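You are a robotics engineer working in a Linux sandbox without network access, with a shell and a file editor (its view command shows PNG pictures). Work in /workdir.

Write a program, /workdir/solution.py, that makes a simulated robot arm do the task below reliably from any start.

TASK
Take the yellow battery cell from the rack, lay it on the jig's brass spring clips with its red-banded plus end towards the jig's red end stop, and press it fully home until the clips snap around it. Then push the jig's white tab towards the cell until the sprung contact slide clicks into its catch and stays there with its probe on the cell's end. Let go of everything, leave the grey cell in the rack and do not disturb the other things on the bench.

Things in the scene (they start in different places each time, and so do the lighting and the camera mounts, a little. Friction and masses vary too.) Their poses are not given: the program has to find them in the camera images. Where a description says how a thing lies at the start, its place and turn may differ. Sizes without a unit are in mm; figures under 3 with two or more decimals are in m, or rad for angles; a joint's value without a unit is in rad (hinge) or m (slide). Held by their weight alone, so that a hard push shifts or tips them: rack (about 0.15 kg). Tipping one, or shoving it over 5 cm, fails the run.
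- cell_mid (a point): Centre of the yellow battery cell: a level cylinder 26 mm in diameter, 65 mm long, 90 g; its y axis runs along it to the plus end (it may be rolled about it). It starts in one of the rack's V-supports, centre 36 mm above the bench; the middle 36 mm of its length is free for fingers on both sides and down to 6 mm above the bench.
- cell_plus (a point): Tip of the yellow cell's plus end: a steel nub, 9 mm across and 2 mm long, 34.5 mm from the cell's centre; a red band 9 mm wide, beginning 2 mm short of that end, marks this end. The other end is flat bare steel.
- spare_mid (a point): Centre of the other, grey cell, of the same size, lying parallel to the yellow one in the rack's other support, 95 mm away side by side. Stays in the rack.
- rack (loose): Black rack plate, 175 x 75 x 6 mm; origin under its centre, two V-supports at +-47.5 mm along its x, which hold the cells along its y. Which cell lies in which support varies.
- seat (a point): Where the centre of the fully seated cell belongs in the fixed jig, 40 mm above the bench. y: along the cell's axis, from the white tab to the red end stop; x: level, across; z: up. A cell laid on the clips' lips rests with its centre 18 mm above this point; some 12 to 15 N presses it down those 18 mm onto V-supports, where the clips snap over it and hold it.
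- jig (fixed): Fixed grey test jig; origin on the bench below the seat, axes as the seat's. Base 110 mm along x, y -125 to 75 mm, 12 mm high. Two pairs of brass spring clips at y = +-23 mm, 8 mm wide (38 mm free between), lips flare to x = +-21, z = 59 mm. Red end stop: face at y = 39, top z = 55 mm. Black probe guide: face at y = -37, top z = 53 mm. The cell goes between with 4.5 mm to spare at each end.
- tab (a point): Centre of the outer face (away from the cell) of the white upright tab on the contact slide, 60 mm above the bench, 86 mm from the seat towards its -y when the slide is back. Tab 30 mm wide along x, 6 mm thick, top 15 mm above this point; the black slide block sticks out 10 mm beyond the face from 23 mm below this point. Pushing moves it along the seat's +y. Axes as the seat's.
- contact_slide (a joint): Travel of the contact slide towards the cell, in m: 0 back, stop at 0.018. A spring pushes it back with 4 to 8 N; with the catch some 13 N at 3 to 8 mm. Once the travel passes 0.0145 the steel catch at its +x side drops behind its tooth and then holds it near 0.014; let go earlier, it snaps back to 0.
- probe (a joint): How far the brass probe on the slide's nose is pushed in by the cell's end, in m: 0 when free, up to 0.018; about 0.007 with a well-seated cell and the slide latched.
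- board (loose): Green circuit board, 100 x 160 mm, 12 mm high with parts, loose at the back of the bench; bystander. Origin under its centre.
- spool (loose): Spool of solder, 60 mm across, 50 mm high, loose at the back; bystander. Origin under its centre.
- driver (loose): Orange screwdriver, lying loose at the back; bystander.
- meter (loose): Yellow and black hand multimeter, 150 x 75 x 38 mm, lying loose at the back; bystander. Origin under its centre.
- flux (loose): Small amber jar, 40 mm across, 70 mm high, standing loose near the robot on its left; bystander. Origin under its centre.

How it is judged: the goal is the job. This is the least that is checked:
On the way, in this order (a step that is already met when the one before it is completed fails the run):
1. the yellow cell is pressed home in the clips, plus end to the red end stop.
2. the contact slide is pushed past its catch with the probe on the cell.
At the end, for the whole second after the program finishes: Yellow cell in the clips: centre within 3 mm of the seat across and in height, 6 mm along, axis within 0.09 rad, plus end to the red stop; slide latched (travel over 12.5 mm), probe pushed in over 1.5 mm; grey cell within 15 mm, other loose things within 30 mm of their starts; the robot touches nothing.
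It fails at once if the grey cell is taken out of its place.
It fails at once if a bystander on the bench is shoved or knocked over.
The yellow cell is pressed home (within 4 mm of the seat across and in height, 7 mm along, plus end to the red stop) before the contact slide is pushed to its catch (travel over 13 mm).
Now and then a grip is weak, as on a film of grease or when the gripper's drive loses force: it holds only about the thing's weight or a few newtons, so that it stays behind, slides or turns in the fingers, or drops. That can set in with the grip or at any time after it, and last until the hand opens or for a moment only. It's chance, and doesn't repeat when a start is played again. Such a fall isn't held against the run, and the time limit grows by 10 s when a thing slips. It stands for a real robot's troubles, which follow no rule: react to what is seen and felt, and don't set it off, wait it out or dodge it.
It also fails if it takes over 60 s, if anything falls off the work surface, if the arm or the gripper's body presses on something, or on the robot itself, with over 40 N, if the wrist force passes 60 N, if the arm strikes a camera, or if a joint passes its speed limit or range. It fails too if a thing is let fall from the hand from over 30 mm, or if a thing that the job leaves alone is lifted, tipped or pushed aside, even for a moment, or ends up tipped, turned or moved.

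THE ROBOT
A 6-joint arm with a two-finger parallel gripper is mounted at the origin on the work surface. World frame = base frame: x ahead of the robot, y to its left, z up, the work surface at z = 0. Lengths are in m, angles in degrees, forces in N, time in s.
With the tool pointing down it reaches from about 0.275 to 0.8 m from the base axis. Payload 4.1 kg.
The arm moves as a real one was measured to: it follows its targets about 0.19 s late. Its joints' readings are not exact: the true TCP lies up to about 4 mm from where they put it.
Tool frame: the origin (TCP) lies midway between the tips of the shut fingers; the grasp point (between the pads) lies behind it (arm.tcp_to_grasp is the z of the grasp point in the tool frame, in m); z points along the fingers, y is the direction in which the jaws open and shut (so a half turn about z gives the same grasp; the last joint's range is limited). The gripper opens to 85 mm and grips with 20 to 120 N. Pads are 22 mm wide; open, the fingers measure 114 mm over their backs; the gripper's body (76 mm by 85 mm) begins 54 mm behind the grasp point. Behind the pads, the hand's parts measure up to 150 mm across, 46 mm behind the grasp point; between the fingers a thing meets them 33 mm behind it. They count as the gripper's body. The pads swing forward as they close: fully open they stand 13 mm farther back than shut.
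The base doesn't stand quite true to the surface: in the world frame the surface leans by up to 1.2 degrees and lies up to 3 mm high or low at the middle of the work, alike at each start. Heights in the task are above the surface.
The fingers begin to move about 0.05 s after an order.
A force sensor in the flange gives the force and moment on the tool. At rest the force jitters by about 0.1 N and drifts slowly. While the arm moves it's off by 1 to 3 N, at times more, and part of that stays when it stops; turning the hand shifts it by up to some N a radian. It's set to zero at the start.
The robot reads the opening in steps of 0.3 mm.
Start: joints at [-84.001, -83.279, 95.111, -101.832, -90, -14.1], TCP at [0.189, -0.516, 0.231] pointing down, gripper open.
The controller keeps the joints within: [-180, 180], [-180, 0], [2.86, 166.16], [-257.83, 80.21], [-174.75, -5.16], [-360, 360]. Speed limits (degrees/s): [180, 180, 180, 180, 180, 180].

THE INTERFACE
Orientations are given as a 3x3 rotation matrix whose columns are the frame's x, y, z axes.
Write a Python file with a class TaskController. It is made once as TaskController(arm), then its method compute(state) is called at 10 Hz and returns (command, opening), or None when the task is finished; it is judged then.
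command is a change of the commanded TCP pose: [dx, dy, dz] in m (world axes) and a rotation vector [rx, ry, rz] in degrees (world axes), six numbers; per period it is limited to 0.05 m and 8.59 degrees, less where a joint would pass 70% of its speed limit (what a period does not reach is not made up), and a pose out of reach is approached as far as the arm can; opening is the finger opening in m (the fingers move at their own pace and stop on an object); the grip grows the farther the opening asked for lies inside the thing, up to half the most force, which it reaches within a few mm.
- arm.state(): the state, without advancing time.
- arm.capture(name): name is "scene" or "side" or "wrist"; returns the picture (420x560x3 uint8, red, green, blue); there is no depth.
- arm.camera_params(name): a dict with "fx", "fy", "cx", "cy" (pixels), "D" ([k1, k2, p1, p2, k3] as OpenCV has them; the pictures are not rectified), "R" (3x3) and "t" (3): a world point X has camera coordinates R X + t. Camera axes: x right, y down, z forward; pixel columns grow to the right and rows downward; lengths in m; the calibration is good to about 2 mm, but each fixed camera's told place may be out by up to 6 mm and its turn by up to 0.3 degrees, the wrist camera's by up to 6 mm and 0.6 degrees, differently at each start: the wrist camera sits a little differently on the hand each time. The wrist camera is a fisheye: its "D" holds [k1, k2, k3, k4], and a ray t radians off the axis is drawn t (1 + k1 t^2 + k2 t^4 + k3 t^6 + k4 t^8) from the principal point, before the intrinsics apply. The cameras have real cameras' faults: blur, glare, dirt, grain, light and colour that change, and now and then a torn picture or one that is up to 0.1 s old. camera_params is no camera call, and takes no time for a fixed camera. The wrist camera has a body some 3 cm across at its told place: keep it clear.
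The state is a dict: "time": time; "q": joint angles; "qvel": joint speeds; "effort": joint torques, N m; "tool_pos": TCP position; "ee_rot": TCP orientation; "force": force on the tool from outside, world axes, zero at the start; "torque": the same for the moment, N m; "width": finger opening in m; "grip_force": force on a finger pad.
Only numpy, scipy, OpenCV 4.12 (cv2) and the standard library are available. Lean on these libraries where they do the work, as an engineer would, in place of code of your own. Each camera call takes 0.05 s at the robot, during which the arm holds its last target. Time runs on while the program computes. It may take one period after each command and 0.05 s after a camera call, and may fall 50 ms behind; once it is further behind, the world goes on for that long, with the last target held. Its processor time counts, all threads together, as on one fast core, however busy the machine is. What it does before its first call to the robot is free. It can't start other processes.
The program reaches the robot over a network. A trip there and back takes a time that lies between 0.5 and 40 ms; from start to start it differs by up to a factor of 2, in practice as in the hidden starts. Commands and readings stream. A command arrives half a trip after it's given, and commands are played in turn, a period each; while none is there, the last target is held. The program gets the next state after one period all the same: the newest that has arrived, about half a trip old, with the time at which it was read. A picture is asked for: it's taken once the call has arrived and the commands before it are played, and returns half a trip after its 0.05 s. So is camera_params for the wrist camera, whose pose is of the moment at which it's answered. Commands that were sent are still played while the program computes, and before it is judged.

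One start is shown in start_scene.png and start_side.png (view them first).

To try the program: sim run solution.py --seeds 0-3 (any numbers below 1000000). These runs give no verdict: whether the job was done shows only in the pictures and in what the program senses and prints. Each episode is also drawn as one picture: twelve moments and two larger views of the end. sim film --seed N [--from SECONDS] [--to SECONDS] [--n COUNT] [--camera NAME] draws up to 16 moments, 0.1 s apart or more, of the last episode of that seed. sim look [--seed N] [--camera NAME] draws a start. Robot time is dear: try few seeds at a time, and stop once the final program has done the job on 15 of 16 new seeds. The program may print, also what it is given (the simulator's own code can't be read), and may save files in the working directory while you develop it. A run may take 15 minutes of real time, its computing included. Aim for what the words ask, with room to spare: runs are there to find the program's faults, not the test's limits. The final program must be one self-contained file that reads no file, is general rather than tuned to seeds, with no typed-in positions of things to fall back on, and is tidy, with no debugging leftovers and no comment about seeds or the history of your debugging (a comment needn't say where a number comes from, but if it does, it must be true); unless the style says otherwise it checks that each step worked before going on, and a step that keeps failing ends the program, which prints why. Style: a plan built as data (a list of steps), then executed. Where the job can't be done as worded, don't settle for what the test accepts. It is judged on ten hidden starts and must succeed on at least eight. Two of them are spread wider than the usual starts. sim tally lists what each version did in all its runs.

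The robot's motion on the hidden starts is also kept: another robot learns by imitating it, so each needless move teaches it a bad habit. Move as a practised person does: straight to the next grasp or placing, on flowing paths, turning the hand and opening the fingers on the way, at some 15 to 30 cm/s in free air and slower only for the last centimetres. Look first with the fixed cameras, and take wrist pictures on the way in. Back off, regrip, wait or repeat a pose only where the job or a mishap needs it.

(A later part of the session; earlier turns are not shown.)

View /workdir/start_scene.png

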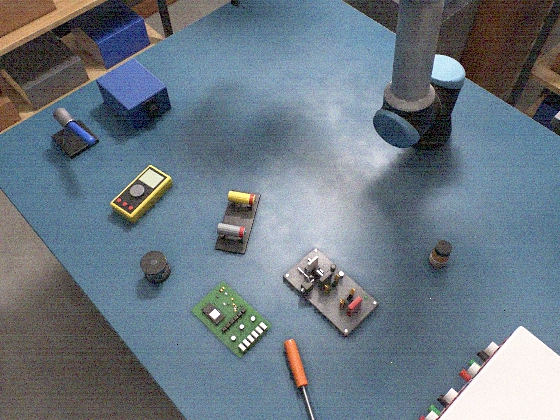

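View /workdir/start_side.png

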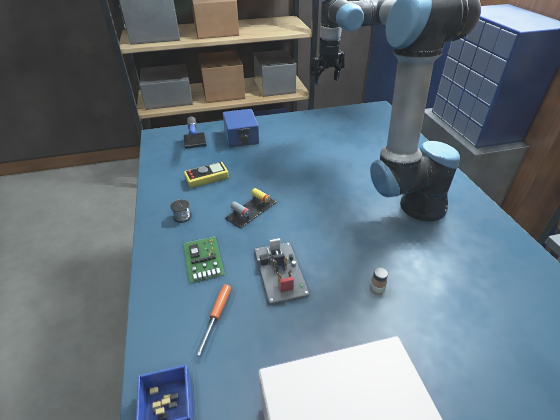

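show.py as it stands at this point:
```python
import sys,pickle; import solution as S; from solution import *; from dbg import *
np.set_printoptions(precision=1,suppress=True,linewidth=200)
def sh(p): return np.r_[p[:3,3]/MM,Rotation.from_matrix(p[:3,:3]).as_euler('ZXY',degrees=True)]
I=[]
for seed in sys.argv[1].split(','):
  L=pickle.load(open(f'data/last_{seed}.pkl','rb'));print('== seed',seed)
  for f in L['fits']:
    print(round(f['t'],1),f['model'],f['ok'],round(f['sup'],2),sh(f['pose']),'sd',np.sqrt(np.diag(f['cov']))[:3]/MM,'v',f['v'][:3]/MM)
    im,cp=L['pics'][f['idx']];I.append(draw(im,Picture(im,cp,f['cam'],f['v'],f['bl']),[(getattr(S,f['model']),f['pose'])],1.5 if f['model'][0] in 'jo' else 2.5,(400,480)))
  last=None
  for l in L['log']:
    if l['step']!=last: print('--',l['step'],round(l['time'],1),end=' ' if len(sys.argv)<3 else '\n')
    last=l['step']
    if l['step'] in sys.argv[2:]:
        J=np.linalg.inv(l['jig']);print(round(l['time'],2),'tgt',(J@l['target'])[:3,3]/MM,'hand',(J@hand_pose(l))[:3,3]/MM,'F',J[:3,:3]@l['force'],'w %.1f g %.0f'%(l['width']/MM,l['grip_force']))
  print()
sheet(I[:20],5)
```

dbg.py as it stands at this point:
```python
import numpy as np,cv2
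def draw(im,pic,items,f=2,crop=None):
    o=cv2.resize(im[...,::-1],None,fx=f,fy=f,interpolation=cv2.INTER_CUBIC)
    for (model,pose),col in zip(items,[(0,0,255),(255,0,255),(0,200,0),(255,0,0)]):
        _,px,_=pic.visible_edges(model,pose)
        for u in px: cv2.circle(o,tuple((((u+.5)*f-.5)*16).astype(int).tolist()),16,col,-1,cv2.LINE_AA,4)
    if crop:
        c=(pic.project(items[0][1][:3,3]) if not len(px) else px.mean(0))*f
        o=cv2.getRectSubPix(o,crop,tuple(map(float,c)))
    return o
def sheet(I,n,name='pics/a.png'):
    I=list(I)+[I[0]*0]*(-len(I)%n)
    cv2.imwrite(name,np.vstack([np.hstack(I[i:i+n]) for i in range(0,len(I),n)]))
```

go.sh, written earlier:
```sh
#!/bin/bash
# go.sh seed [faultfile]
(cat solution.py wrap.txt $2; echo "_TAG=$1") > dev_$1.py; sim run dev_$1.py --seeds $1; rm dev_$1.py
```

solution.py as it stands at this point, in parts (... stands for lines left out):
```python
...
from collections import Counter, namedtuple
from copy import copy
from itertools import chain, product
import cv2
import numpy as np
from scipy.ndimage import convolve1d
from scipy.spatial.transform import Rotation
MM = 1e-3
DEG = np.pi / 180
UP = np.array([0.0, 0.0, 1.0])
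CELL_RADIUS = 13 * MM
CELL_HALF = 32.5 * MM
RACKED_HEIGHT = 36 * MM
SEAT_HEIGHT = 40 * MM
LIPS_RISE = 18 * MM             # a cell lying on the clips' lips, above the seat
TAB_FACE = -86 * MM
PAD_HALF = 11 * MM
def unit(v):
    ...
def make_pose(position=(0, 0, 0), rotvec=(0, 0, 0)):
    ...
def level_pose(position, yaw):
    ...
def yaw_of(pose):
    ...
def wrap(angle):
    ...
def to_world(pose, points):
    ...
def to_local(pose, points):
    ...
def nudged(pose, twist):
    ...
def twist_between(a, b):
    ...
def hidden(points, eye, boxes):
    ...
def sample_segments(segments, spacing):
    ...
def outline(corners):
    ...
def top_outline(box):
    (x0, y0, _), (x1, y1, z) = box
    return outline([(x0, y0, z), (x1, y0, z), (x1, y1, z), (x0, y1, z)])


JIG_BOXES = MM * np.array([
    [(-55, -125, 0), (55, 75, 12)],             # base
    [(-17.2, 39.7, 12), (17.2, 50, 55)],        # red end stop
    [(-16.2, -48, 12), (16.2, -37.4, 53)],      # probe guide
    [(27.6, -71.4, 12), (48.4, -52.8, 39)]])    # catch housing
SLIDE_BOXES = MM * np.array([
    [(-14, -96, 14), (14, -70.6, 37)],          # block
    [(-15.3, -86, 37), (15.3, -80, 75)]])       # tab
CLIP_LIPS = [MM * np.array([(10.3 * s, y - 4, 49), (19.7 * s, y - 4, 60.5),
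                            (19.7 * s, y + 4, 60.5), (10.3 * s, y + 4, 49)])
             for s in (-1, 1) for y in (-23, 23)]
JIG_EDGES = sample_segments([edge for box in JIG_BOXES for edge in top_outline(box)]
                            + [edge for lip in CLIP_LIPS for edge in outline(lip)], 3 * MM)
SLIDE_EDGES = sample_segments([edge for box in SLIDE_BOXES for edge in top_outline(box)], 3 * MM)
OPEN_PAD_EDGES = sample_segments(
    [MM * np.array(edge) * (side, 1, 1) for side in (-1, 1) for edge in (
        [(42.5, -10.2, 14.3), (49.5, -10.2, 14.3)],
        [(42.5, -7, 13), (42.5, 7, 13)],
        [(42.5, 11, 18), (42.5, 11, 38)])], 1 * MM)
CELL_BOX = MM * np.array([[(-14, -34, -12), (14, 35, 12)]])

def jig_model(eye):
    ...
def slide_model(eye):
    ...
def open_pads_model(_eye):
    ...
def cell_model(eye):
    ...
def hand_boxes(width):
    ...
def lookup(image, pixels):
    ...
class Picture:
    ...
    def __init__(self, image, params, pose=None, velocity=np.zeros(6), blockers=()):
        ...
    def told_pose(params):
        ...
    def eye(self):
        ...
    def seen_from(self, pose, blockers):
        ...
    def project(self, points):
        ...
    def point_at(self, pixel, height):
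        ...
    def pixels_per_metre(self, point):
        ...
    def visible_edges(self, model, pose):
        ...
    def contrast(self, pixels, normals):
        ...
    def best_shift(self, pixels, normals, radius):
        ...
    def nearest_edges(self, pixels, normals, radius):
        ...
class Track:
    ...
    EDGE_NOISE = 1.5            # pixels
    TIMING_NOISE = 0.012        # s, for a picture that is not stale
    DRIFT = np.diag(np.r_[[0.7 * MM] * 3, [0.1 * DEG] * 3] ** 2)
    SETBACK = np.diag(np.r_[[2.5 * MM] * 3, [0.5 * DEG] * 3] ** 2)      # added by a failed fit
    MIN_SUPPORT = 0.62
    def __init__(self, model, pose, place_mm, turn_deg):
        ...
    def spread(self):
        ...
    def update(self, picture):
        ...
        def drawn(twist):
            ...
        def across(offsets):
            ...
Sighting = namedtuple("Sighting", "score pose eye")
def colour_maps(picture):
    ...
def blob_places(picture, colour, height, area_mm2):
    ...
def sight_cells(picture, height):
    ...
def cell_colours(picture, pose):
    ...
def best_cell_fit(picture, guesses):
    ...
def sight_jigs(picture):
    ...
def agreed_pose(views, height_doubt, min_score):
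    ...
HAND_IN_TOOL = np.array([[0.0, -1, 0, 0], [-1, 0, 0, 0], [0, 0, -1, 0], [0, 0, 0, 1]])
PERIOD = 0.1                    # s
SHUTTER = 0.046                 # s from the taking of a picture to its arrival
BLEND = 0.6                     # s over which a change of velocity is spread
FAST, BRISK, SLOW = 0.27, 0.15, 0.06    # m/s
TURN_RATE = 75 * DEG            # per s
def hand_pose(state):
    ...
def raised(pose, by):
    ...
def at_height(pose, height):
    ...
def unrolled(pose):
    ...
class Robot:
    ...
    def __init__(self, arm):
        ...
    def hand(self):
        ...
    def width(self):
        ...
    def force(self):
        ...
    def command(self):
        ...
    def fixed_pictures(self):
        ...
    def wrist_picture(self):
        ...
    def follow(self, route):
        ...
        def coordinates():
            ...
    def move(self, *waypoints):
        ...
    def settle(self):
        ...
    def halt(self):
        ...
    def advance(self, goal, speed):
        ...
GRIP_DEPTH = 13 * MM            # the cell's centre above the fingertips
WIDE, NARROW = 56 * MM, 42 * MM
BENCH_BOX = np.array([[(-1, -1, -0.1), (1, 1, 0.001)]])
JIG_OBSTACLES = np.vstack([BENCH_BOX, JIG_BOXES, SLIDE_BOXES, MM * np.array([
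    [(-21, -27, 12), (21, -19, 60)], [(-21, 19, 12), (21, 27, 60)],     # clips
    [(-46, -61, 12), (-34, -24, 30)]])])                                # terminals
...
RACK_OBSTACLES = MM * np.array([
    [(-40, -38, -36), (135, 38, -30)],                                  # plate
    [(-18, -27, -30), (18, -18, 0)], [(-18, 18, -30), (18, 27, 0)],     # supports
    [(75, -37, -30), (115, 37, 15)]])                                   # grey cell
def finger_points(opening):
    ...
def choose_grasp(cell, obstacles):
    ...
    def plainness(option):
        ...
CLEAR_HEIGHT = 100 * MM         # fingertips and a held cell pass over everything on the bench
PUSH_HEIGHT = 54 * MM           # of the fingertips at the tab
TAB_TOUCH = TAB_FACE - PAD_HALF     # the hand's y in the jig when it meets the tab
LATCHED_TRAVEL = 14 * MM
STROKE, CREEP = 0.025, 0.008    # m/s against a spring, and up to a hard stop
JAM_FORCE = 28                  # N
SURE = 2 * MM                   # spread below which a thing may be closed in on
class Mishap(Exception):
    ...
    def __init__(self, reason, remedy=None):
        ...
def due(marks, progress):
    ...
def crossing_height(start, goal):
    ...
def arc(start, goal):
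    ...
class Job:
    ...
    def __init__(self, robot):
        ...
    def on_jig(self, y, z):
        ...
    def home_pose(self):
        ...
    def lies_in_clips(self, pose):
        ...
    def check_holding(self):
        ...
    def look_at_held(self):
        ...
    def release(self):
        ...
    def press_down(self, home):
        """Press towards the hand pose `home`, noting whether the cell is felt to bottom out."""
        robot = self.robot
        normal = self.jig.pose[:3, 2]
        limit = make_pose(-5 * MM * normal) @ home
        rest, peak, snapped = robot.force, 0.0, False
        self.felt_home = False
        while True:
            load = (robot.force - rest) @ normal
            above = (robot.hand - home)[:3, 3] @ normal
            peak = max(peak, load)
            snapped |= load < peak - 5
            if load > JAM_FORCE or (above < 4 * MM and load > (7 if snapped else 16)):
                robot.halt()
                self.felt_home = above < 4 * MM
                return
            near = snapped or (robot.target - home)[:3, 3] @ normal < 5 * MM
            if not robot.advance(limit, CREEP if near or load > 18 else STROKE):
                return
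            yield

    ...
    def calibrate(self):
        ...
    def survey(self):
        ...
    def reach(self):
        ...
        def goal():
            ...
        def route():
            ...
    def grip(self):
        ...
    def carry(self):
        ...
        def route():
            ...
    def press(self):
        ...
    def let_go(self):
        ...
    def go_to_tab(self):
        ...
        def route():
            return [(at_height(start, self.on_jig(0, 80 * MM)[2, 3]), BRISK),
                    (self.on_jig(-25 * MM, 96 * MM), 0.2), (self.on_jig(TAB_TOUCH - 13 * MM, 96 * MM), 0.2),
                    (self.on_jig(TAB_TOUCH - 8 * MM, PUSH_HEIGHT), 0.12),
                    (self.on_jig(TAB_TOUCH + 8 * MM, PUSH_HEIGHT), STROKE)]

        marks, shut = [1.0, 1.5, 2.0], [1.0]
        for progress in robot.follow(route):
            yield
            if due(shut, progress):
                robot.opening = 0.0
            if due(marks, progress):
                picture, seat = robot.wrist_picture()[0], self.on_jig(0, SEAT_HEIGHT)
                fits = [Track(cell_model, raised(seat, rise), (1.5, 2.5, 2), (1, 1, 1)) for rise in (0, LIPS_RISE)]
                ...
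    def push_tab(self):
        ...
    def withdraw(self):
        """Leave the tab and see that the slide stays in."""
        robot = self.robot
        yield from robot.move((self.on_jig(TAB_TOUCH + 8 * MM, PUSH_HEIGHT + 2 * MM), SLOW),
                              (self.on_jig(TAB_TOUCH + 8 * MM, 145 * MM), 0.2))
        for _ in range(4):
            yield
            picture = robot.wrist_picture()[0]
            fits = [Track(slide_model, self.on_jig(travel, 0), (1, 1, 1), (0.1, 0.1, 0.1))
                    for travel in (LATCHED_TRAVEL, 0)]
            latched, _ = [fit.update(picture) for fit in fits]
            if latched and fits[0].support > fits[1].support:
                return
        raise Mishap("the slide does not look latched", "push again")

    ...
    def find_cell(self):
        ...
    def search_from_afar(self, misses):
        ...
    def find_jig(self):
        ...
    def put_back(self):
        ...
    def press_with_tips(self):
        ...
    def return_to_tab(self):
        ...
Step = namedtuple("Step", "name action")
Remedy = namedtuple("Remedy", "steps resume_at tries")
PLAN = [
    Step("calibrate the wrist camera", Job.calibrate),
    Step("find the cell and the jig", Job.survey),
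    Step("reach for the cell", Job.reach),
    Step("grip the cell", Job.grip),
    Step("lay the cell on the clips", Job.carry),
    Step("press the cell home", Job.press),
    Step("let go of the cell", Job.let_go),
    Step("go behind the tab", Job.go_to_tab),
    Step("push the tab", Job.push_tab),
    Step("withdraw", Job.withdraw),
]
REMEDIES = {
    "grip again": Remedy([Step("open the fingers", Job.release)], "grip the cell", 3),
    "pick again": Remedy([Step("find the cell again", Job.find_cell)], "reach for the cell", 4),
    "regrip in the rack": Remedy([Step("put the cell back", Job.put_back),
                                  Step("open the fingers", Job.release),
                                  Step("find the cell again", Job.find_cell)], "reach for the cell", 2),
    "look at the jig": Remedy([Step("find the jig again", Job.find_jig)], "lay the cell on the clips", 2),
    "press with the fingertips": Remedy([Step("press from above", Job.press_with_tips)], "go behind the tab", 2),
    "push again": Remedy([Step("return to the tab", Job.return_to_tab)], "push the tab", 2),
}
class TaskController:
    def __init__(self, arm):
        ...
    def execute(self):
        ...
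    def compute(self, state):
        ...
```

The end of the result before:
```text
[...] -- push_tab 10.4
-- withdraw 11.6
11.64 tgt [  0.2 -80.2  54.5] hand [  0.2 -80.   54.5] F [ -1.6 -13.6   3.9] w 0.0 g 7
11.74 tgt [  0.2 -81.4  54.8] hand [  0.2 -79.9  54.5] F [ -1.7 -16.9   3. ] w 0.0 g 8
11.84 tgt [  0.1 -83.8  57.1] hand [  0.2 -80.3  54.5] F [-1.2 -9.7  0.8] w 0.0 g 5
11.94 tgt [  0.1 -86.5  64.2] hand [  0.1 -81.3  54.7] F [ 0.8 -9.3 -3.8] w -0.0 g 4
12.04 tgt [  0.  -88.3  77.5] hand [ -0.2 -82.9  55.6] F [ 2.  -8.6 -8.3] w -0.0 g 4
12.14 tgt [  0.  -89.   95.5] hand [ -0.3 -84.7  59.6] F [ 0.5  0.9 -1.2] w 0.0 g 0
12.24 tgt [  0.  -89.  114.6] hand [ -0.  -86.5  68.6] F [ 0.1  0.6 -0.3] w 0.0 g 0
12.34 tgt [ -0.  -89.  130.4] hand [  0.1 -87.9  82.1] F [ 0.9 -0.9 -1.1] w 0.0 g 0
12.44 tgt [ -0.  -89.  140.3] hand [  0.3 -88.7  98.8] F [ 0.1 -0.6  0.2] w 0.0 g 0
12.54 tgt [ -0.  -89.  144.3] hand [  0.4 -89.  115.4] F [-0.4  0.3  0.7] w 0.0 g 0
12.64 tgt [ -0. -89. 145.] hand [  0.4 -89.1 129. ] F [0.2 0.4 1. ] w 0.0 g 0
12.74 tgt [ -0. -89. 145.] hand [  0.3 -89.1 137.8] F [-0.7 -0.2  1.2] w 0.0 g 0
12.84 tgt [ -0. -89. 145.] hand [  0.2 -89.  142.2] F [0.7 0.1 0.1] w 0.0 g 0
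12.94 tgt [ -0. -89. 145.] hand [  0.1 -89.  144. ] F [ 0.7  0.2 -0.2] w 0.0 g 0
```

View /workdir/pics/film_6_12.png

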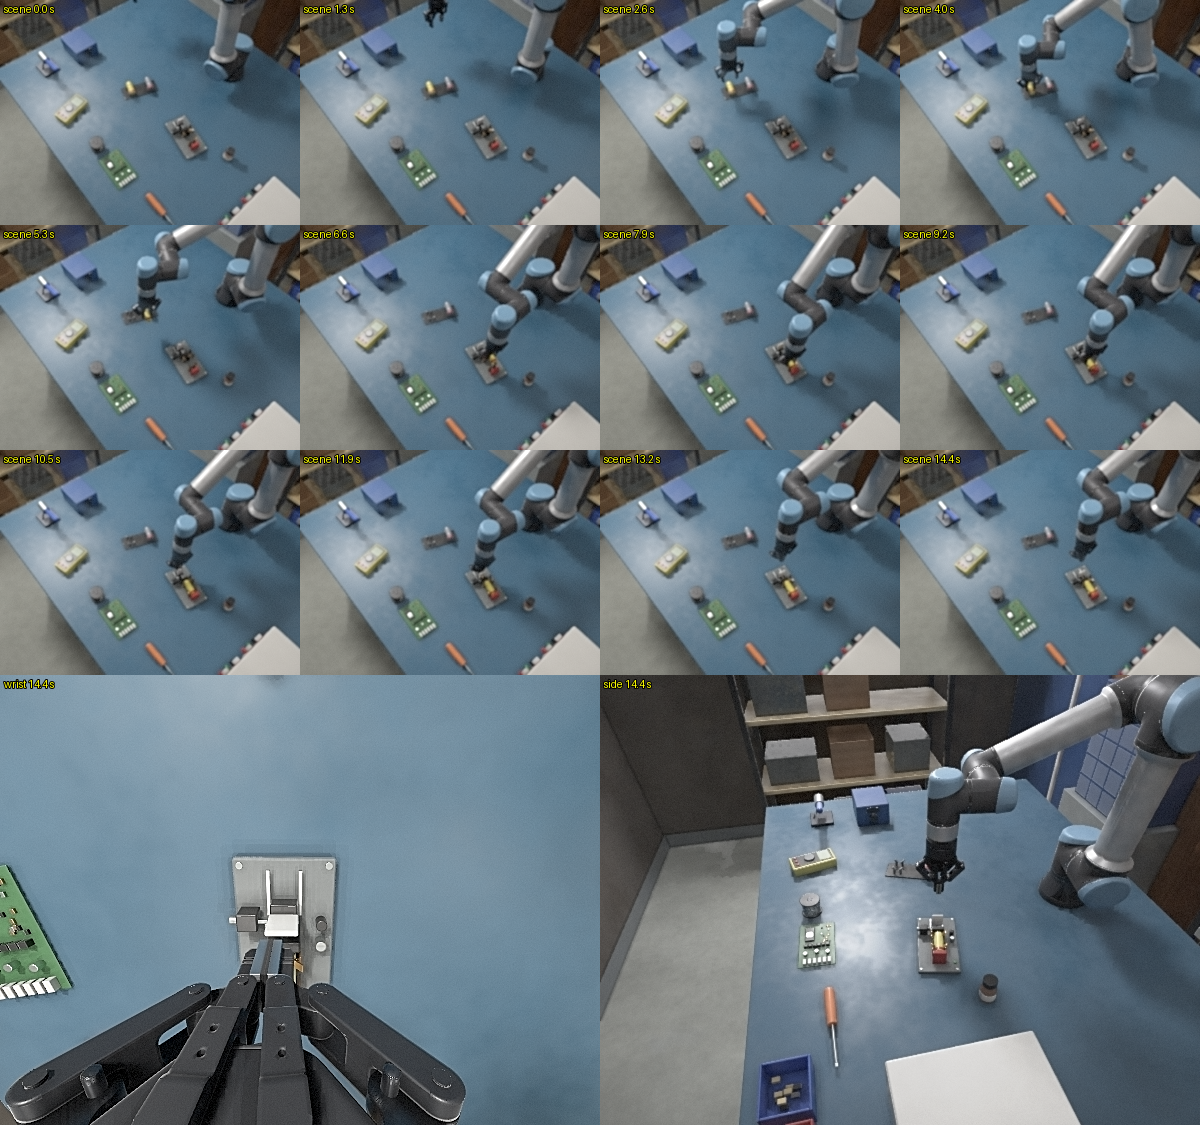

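```bash
cd /workdir; cat > ed.py <<'E'
s=open('solution.py').read()
def rep(a,b):
    global s
    assert s.count(a)==1,a
    s=s.replace(a,b); open('solution.py','w').write(s)
E
python - <<'E'
from ed import rep
rep("""        rest, peak, snapped = robot.force, 0.0, False
""","""        rest, peak, trough = robot.force, 0.0, np.inf
""")
rep("""            snapped |= load < peak - 5
            if load > JAM_FORCE or (above < 4 * MM and load > (7 if snapped else 16)):
                robot.halt()
                self.felt_home = above < 4 * MM
                return
            near = snapped or (robot.target - home)[:3, 3] @ normal < 5 * MM
""","""            if load < peak - 5:     # past their narrowest the clips draw the cell in
                trough = min(trough, load)
            if load > min(trough + 7, JAM_FORCE):
                robot.halt()
                self.felt_home = above < 7 * MM and peak - trough > 8
                return
            near = trough < np.inf or (robot.target - home)[:3, 3] @ normal < 8 * MM
""")
rep("top_outline(box)], 3 * MM)\nOPEN","top_outline(box)], 1.3 * MM)\nOPEN")
rep("PUSH_HEIGHT + 2 * MM), SLOW),\n                              (self.on_jig(TAB_TOUCH + 8 * MM, 145 * MM)","PUSH_HEIGHT + 2 * MM), 0.035),\n                              (self.on_jig(TAB_TOUCH + 10 * MM, 150 * MM)")
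rep("CLIP_LIPS = [","CLIP_BOXES = MM * np.array([[(x, y - 4, 46), (x + 11, y + 4, 60)] for x in (-21, 10) for y in (-23, 23)])\nCLIP_LIPS = [")
rep("""                fits = [Track(cell_model, raised(seat""","""                picture.blockers.append((self.jig.pose, np.vstack([JIG_BOXES, CLIP_BOXES])))
                fits = [Track(cell_model, raised(seat""")
E
cat > f_stay.txt <<'E'
_F={}
def _fault(s,st,r,name):
    if r and name=='carry':
        t=st['time']-_F.setdefault('t',st['time'])
        if t<0.75: return r[0],0.028
    return r
E
for f in 25 50 75 90; do cat > f_drop$f.txt <<E
_F={}
def _fault(s,st,r,name):
    if r and name=='carry':
        d=np.linalg.norm((st['tool_pos']-s.job.jig.pose[:3,3])[:2]); d0=_F.setdefault('d',d)
        if 1-d/d0>0.$f-0.1 and st['time']-_F.setdefault('t',st['time'])<0.15: return r[0],0.03
    return r
E
done
cat > f_press.txt <<'E'
_F={}
def _fault(s,st,r,name):
    if r and name=='press' and st['time']-_F.setdefault('t',st['time'])<4: return r[0],0.0257
    return r
E
./go.sh 2 f_stay.txt; ./go.sh 3 f_drop50.txt; ./go.sh 5 f_press.txt; python show.py 2,3 | grep -v model;python show.py 5 press press_with_tips| grep -v model
```

```text
seed 2: ran (20.1 s, 0.5 s of it while the program computed)
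  peaks (forces smoothed over 0.04 s; joint_speed as a share of its limit): {'wrist_N': 22.75, 'joint_speed': 0.3}
  printed:
    At 'lay the cell on the clips': the cell is not between the fingers; remedy: pick again.
    Done: the cell is seated and the slide is latched.
seed 2 drawn, picture: /workdir/pics/film_7_2.png
1 run
seed 3: ran (11.17 s, 0.62 s of it while the program computed)
  peaks (forces smoothed over 0.04 s; joint_speed as a share of its limit): {'wrist_N': 3.08, 'joint_speed': 0.35}
  printed:
    At 'lay the cell on the clips': the cell is not between the fingers; remedy: pick again.
    Giving up at 'find the cell again': the cell lies where the fingers have no room.
seed 3 drawn, picture: /workdir/pics/film_8_3.png
1 run
seed 5: ran (27.96 s, 2.0 s of it while the program computed)
  peaks (forces smoothed over 0.04 s; joint_speed as a share of its limit): {'wrist_N': 17.97, 'joint_speed': 0.32}
  printed:
    At 'let go of the cell': the cell was not felt to go home; remedy: pick again.
    At 'let go of the cell': the cell was not felt to go home; remedy: pick again.
    At 'reach for the cell': the wrist camera does not show the cell; remedy: pick again.
    At 'reach for the cell': the wrist camera does not show the cell; remedy: pick again.
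    Giving up at 'find the cell again': the cell lies where the fingers have no room.
seed 5 drawn, picture: /workdir/pics/film_9_5.png
1 run
== seed 2
-- reach 0.0 -- grip 4.0 -- carry 4.3 -- find_cell 5.3 -- reach 6.2 -- grip 8.7 -- carry 9.0 -- press 12.4 -- let_go 14.1 -- go_to_tab 14.2 -- push_tab 16.0 -- withdraw 17.3 
== seed 3
-- reach 0.0 -- grip 4.0 -- carry 4.3 -- find_cell 6.3 
== seed 5
-- reach 0.0
-- grip 3.3
-- carry 3.6
-- press 6.9
6.89 tgt [-0.8  0.1 41.5] hand [-1.2  0.2 49.2] F [ 2.2  0.7 -1. ] w 24.3 g 59
6.99 tgt [-0.7  0.1 39. ] hand [-1.   0.1 46.4] F [ 2.5  1.  -1.1] w 25.7 g 8
7.09 tgt [-0.6  0.1 36.5] hand [-0.9  0.1 43.8] F [ 2.1 -0.1 -0.4] w 25.7 g 6
7.19 tgt [-0.5  0.1 34. ] hand [-0.6  0.1 41.3] F [4.5 0.1 2.9] w 25.7 g 6
7.29 tgt [-0.5  0.1 33.2] hand [ 0.1  0.1 39.3] F [ 7.9 -0.3  5.1] w 25.7 g 6
7.39 tgt [-0.5  0.1 32.4] hand [ 0.4  0.1 37.2] F [ 7.5 -0.7  8. ] w 25.7 g 7
7.49 tgt [-0.4  0.1 31.6] hand [ 0.5  0.1 35.5] F [ 6.7  0.4 10. ] w 25.7 g 7
7.59 tgt [-0.4  0.1 30.8] hand [ 0.5  0.1 34.4] F [ 6.1 -0.1  9.8] w 25.7 g 7
7.69 tgt [-0.4  0.1 30. ] hand [ 0.6  0.1 33.4] F [ 5.4 -0.6 10.3] w 25.7 g 7
7.79 tgt [-0.4  0.1 29.2] hand [ 0.6  0.1 32.6] F [ 5.4  0.5 10.4] w 25.7 g 7
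7.89 tgt [-0.3  0.1 28.4] hand [ 0.6  0.1 31.8] F [ 5.8 -0.   9.4] w 25.7 g 7
7.99 tgt [-0.3  0.1 27.6] hand [ 0.6  0.1 31. ] F [ 5.8  0.5 10.1] w 25.7 g 7
8.09 tgt [-0.3  0.1 26.9] hand [ 0.6  0.1 30.1] F [6.7 1.  7.4] w 25.7 g 7
8.19 tgt [-0.3  0.1 26.1] hand [ 0.5 -0.  29. ] F [ 7.7 -0.5  4.3] w 25.7 g 7
8.29 tgt [-0.2  0.1 25.3] hand [ 0.5  0.1 28.2] F [7.9 2.8 3.1] w 25.7 g 6
8.39 tgt [-0.2  0.1 24.5] hand [ 0.5  0.1 27.3] F [8.7 0.6 1.5] w 25.7 g 6
8.49 tgt [-0.2  0.1 23.7] hand [ 0.5 -0.  26.5] F [ 8.7 -1.1  1.1] w 25.7 g 6
8.59 tgt [-0.2  0.1 22.9] hand [ 0.4 -0.1 25.5] F [ 9.6 -0.8 -0.9] w 25.7 g 6
8.69 tgt [-0.1  0.1 22.1] hand [ 0.4 -0.1 24.7] F [10.2  0.4 -1.9] w 25.7 g 6
-- let_go 8.8
-- find_cell 8.9
-- reach 10.5
-- grip 13.1
-- carry 13.4
-- press 15.4
15.36 tgt [-0.6  9.1 35. ] hand [-1.   8.5 42.6] F [ 3.  -1.4 -0.4] w 24.6 g 61
15.46 tgt [-0.5  9.1 32.5] hand [-0.9  8.8 39.8] F [ 2.4 -1.3  0.1] w 24.6 g 61
15.56 tgt [-0.4  9.1 30. ] hand [-0.7  9.  37.2] F [ 2.2 -1.4 -0.1] w 24.6 g 61
15.66 tgt [-0.3  9.2 27.5] hand [-0.6  9.1 34.6] F [ 2.9 -1.9  0.1] w 24.6 g 61
15.76 tgt [-0.3  9.2 25. ] hand [-0.3  9.1 32.3] F [ 4.8 -1.1  2.9] w 24.6 g 61
15.86 tgt [-0.2  9.2 24.2] hand [ 0.3  9.2 30.3] F [ 6.5 -1.3  7.7] w 24.6 g 61
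15.96 tgt [-0.2  9.2 23.4] hand [ 0.6  9.3 28.1] F [ 3.6 -1.3 12.4] w 24.6 g 62
16.06 tgt [-0.2  9.2 22.6] hand [ 0.7  9.3 26.5] F [ 3.6 -1.7 13.3] w 24.6 g 62
16.16 tgt [-0.1  9.2 21.8] hand [ 0.7  9.3 25.3] F [ 4.  -1.8 12.1] w 24.6 g 62
16.26 tgt [-0.1  9.2 21. ] hand [ 0.7  9.3 24.3] F [ 5.  -1.5 10.5] w 24.6 g 62
16.36 tgt [-0.1  9.2 20.2] hand [ 0.7  9.3 23.4] F [ 5.3 -1.4  9.1] w 24.6 g 62
16.46 tgt [-0.1  9.2 19.4] hand [ 0.6  9.2 22.5] F [ 6.4 -1.2  7.4] w 24.6 g 61
16.56 tgt [-0.   9.2 18.6] hand [ 0.6  9.2 21.6] F [ 7.2 -1.6  5.4] w 24.6 g 61
16.66 tgt [-0.   9.2 17.8] hand [ 0.6  9.2 20.6] F [ 6.9 -1.1  4.2] w 24.6 g 61
16.76 tgt [ 0.   9.2 17. ] hand [ 0.6  9.1 19.7] F [ 7.2 -1.6  2.9] w 24.6 g 61
16.86 tgt [ 0.   9.2 16.2] hand [ 0.5  9.1 18.8] F [ 7.6 -1.8  1.5] w 24.6 g 61
16.96 tgt [ 0.1  9.2 15.4] hand [ 0.5  9.1 18. ] F [ 8.1 -1.5  0. ] w 24.6 g 60
17.06 tgt [ 0.1  9.2 14.6] hand [ 0.5  9.1 17.1] F [ 8.4 -1.8 -1.2] w 24.6 g 60
-- let_go 17.2
-- find_cell 17.3
-- reach 19.1
-- find_cell 20.6
-- reach 23.4
-- find_cell 24.8
```

```bash
cd /workdir; cat > fc.py <<'E'
import sys,pickle; import solution as S; from solution import *; from dbg import *
np.set_printoptions(precision=1,suppress=True,linewidth=200)
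def sh(p): return np.r_[p[:3,3]/MM,Rotation.from_matrix(p[:3,:3]).as_euler('ZXY',degrees=True)]
I=[]
for a in sys.argv[1:]:
  seed,t0,t1=a.split(':');L=pickle.load(open(f'data/last_{seed}.pkl','rb'));J=np.linalg.inv(L['log'][-1]['jig'])
  F=[f for f in L['fits'] if f['model']=='cell_model' and float(t0)<f['t']<float(t1)]
  for i in sorted({f['idx'] for f in F}):
    G=[f for f in F if f['idx']==i];f=max(G,key=lambda f:f['sup']);im,cp=L['pics'][i];pic=Picture(im,cp,f['cam'],f['v'],f['bl'])
    print(len(I),seed,round(f['t'],1),len(G),round(f['sup'],2),sh(J@f['pose'] if abs(f['pose'][0,3])>.1 else f['pose']),np.array(cell_colours(pic,f['pose'])))
    I.append(draw(im,pic,[(cell_model,f['pose'])],1.6,(330,400)))
sheet(I[:24],6)
E
python fc.py 3:6:20 5:0:30
```

View /workdir/pics/a.png

```text
0 3 6.8 9 0.51 [-5.8  2.7 60.4 -2.8 22.   1.6] [ 4.3 28.9]
1 3 9.2 29 0.96 [  48.6 -279.7    0.9 -112.5    7.6   -2.7] [33.6 37.4]
2 3 9.3 36 1.0 [  48.4 -279.6    0.6 -112.7    5.6   -0.2] [33.9 37.5]
3 5 1.6 1 0.89 [ -73.5 -391.8   26.4   -3.2   -0.1   -2.5] [36.2 30.8]
4 5 2.0 1 0.93 [ -72.1 -390.3   25.3   -3.3   -0.1   -2.5] [38.4 37.8]
5 5 2.2 1 0.94 [ -72.1 -390.4   25.4   -3.4   -0.    -2.5] [37.7 38. ]
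6 5 3.5 1 0.94 [ 0.2 -0.3 13.6  0.1  0.9 -0. ] [31.7 26.7]
7 5 5.6 1 0.97 [ 0.2  0.2 13.   0.1  1.5 -0. ] [26.3 26.4]
8 5 6.0 1 0.85 [-0.  -0.3 13.7  0.2  1.1  0. ] [25.5 26.9]
9 5 6.3 1 0.92 [ 0.1 -0.1 13.5  0.2  1.1 -0. ] [24.8 27.2]
10 5 6.4 1 0.81 [ 0.1 -0.3 13.7  0.4  1.   0. ] [25.6 27.7]
11 5 10.1 23 0.79 [ 1.9  4.4 28.1  0.9 12.7 -3.5] [37.1 34.5]
12 5 10.2 26 0.81 [ 2.1  5.  26.   0.5 12.5 -3.1] [36.9 33.9]
13 5 11.1 1 0.65 [ 1.8  6.  27.9  0.9 12.  -3.5] [35.6 33. ]
14 5 11.2 1 0.49 [ 1.8  6.  27.9  0.9 12.  -3.5] [34.7 32.9]
15 5 11.3 1 0.57 [ 1.8  6.  27.9  0.9 12.  -3.5] [34.  31.6]
16 5 11.5 1 0.54 [ 1.8  6.  27.9  0.9 12.  -3.5] [34.2 34. ]
17 5 11.6 1 0.64 [ 2.4  7.9 26.6  0.8 11.8 -3.6] [34.9 34.6]
18 5 13.3 7 0.6 [ 0.  -1.9 18.4 -0.5 -6.7 -0.7] [27.3 27.9]
19 5 14.4 7 0.61 [-0.8 -2.3 25.   2.1 -2.  -2. ] [25.1 -1. ]
20 5 14.5 7 0.92 [ -0.   -5.2  22.3   0.3 -10.4  -1. ] [23.8 28.4]
21 5 14.8 1 0.89 [ -0.1  -5.3  22.2   0.1 -10.4  -0. ] [23.5 28.2]
22 5 18.5 26 0.74 [ 3.   9.5 21.9  2.4 18.8 -4.9] [33.9 31.7]
23 5 18.6 26 0.78 [ 2.5  5.8 27.1  0.2 11.2 -3.9] [33.9 31.1]
24 5 19.7 1 0.6 [ 3.   9.9 21.2  1.6 18.9 -4.4] [34.6 30.1]
25 5 19.8 1 0.57 [ 3.   9.9 21.2  1.6 18.9 -4.4] [33.8 32.2]
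26 5 20.1 1 0.54 [ 3.   9.9 21.2  1.6 18.9 -4.4] [33.5 32.4]
27 5 20.2 1 0.47 [ 3.   9.9 21.2  1.6 18.9 -4.4] [33.5 29.6]
28 5 20.4 1 0.48 [ 3.   9.9 21.2  1.6 18.9 -4.4] [32.6 28.6]
29 5 21.6 25 0.61 [ 2.1  1.8 32.9 -0.1  1.1 -2.5] [32.9 32.1]
30 5 23.0 25 0.79 [ 2.3  5.2 27.2  1.5 14.6 -4.3] [36.8 33.3]
31 5 23.1 26 0.8 [ 2.4  5.3 26.9  1.7 14.5 -4.7] [36.8 33. ]
32 5 23.9 1 0.64 [ 1.9  5.6 26.8  2.2 14.5 -5.8] [34.8 29.7]
33 5 24.0 1 0.52 [ 1.9  5.6 26.8  2.2 14.5 -5.8] [34.7 32.4]
34 5 24.4 1 0.4 [ 1.9  5.6 26.8  2.2 14.5 -5.8] [34.6 33.8]
35 5 24.4 1 0.5 [ 1.9  5.6 26.8  2.2 14.5 -5.8] [34.5 33.2]
36 5 24.6 1 0.49 [ 1.9  5.6 26.8  2.2 14.5 -5.8] [35.4 34.3]
37 5 25.8 26 0.65 [ 5.3 18.9 11.8  2.  23.9 -9.1] [34.4 33.9]
38 5 25.9 26 0.66 [ 5.3 18.2 12.8  2.3 23.5 -9.5] [34.3 33.9]
```

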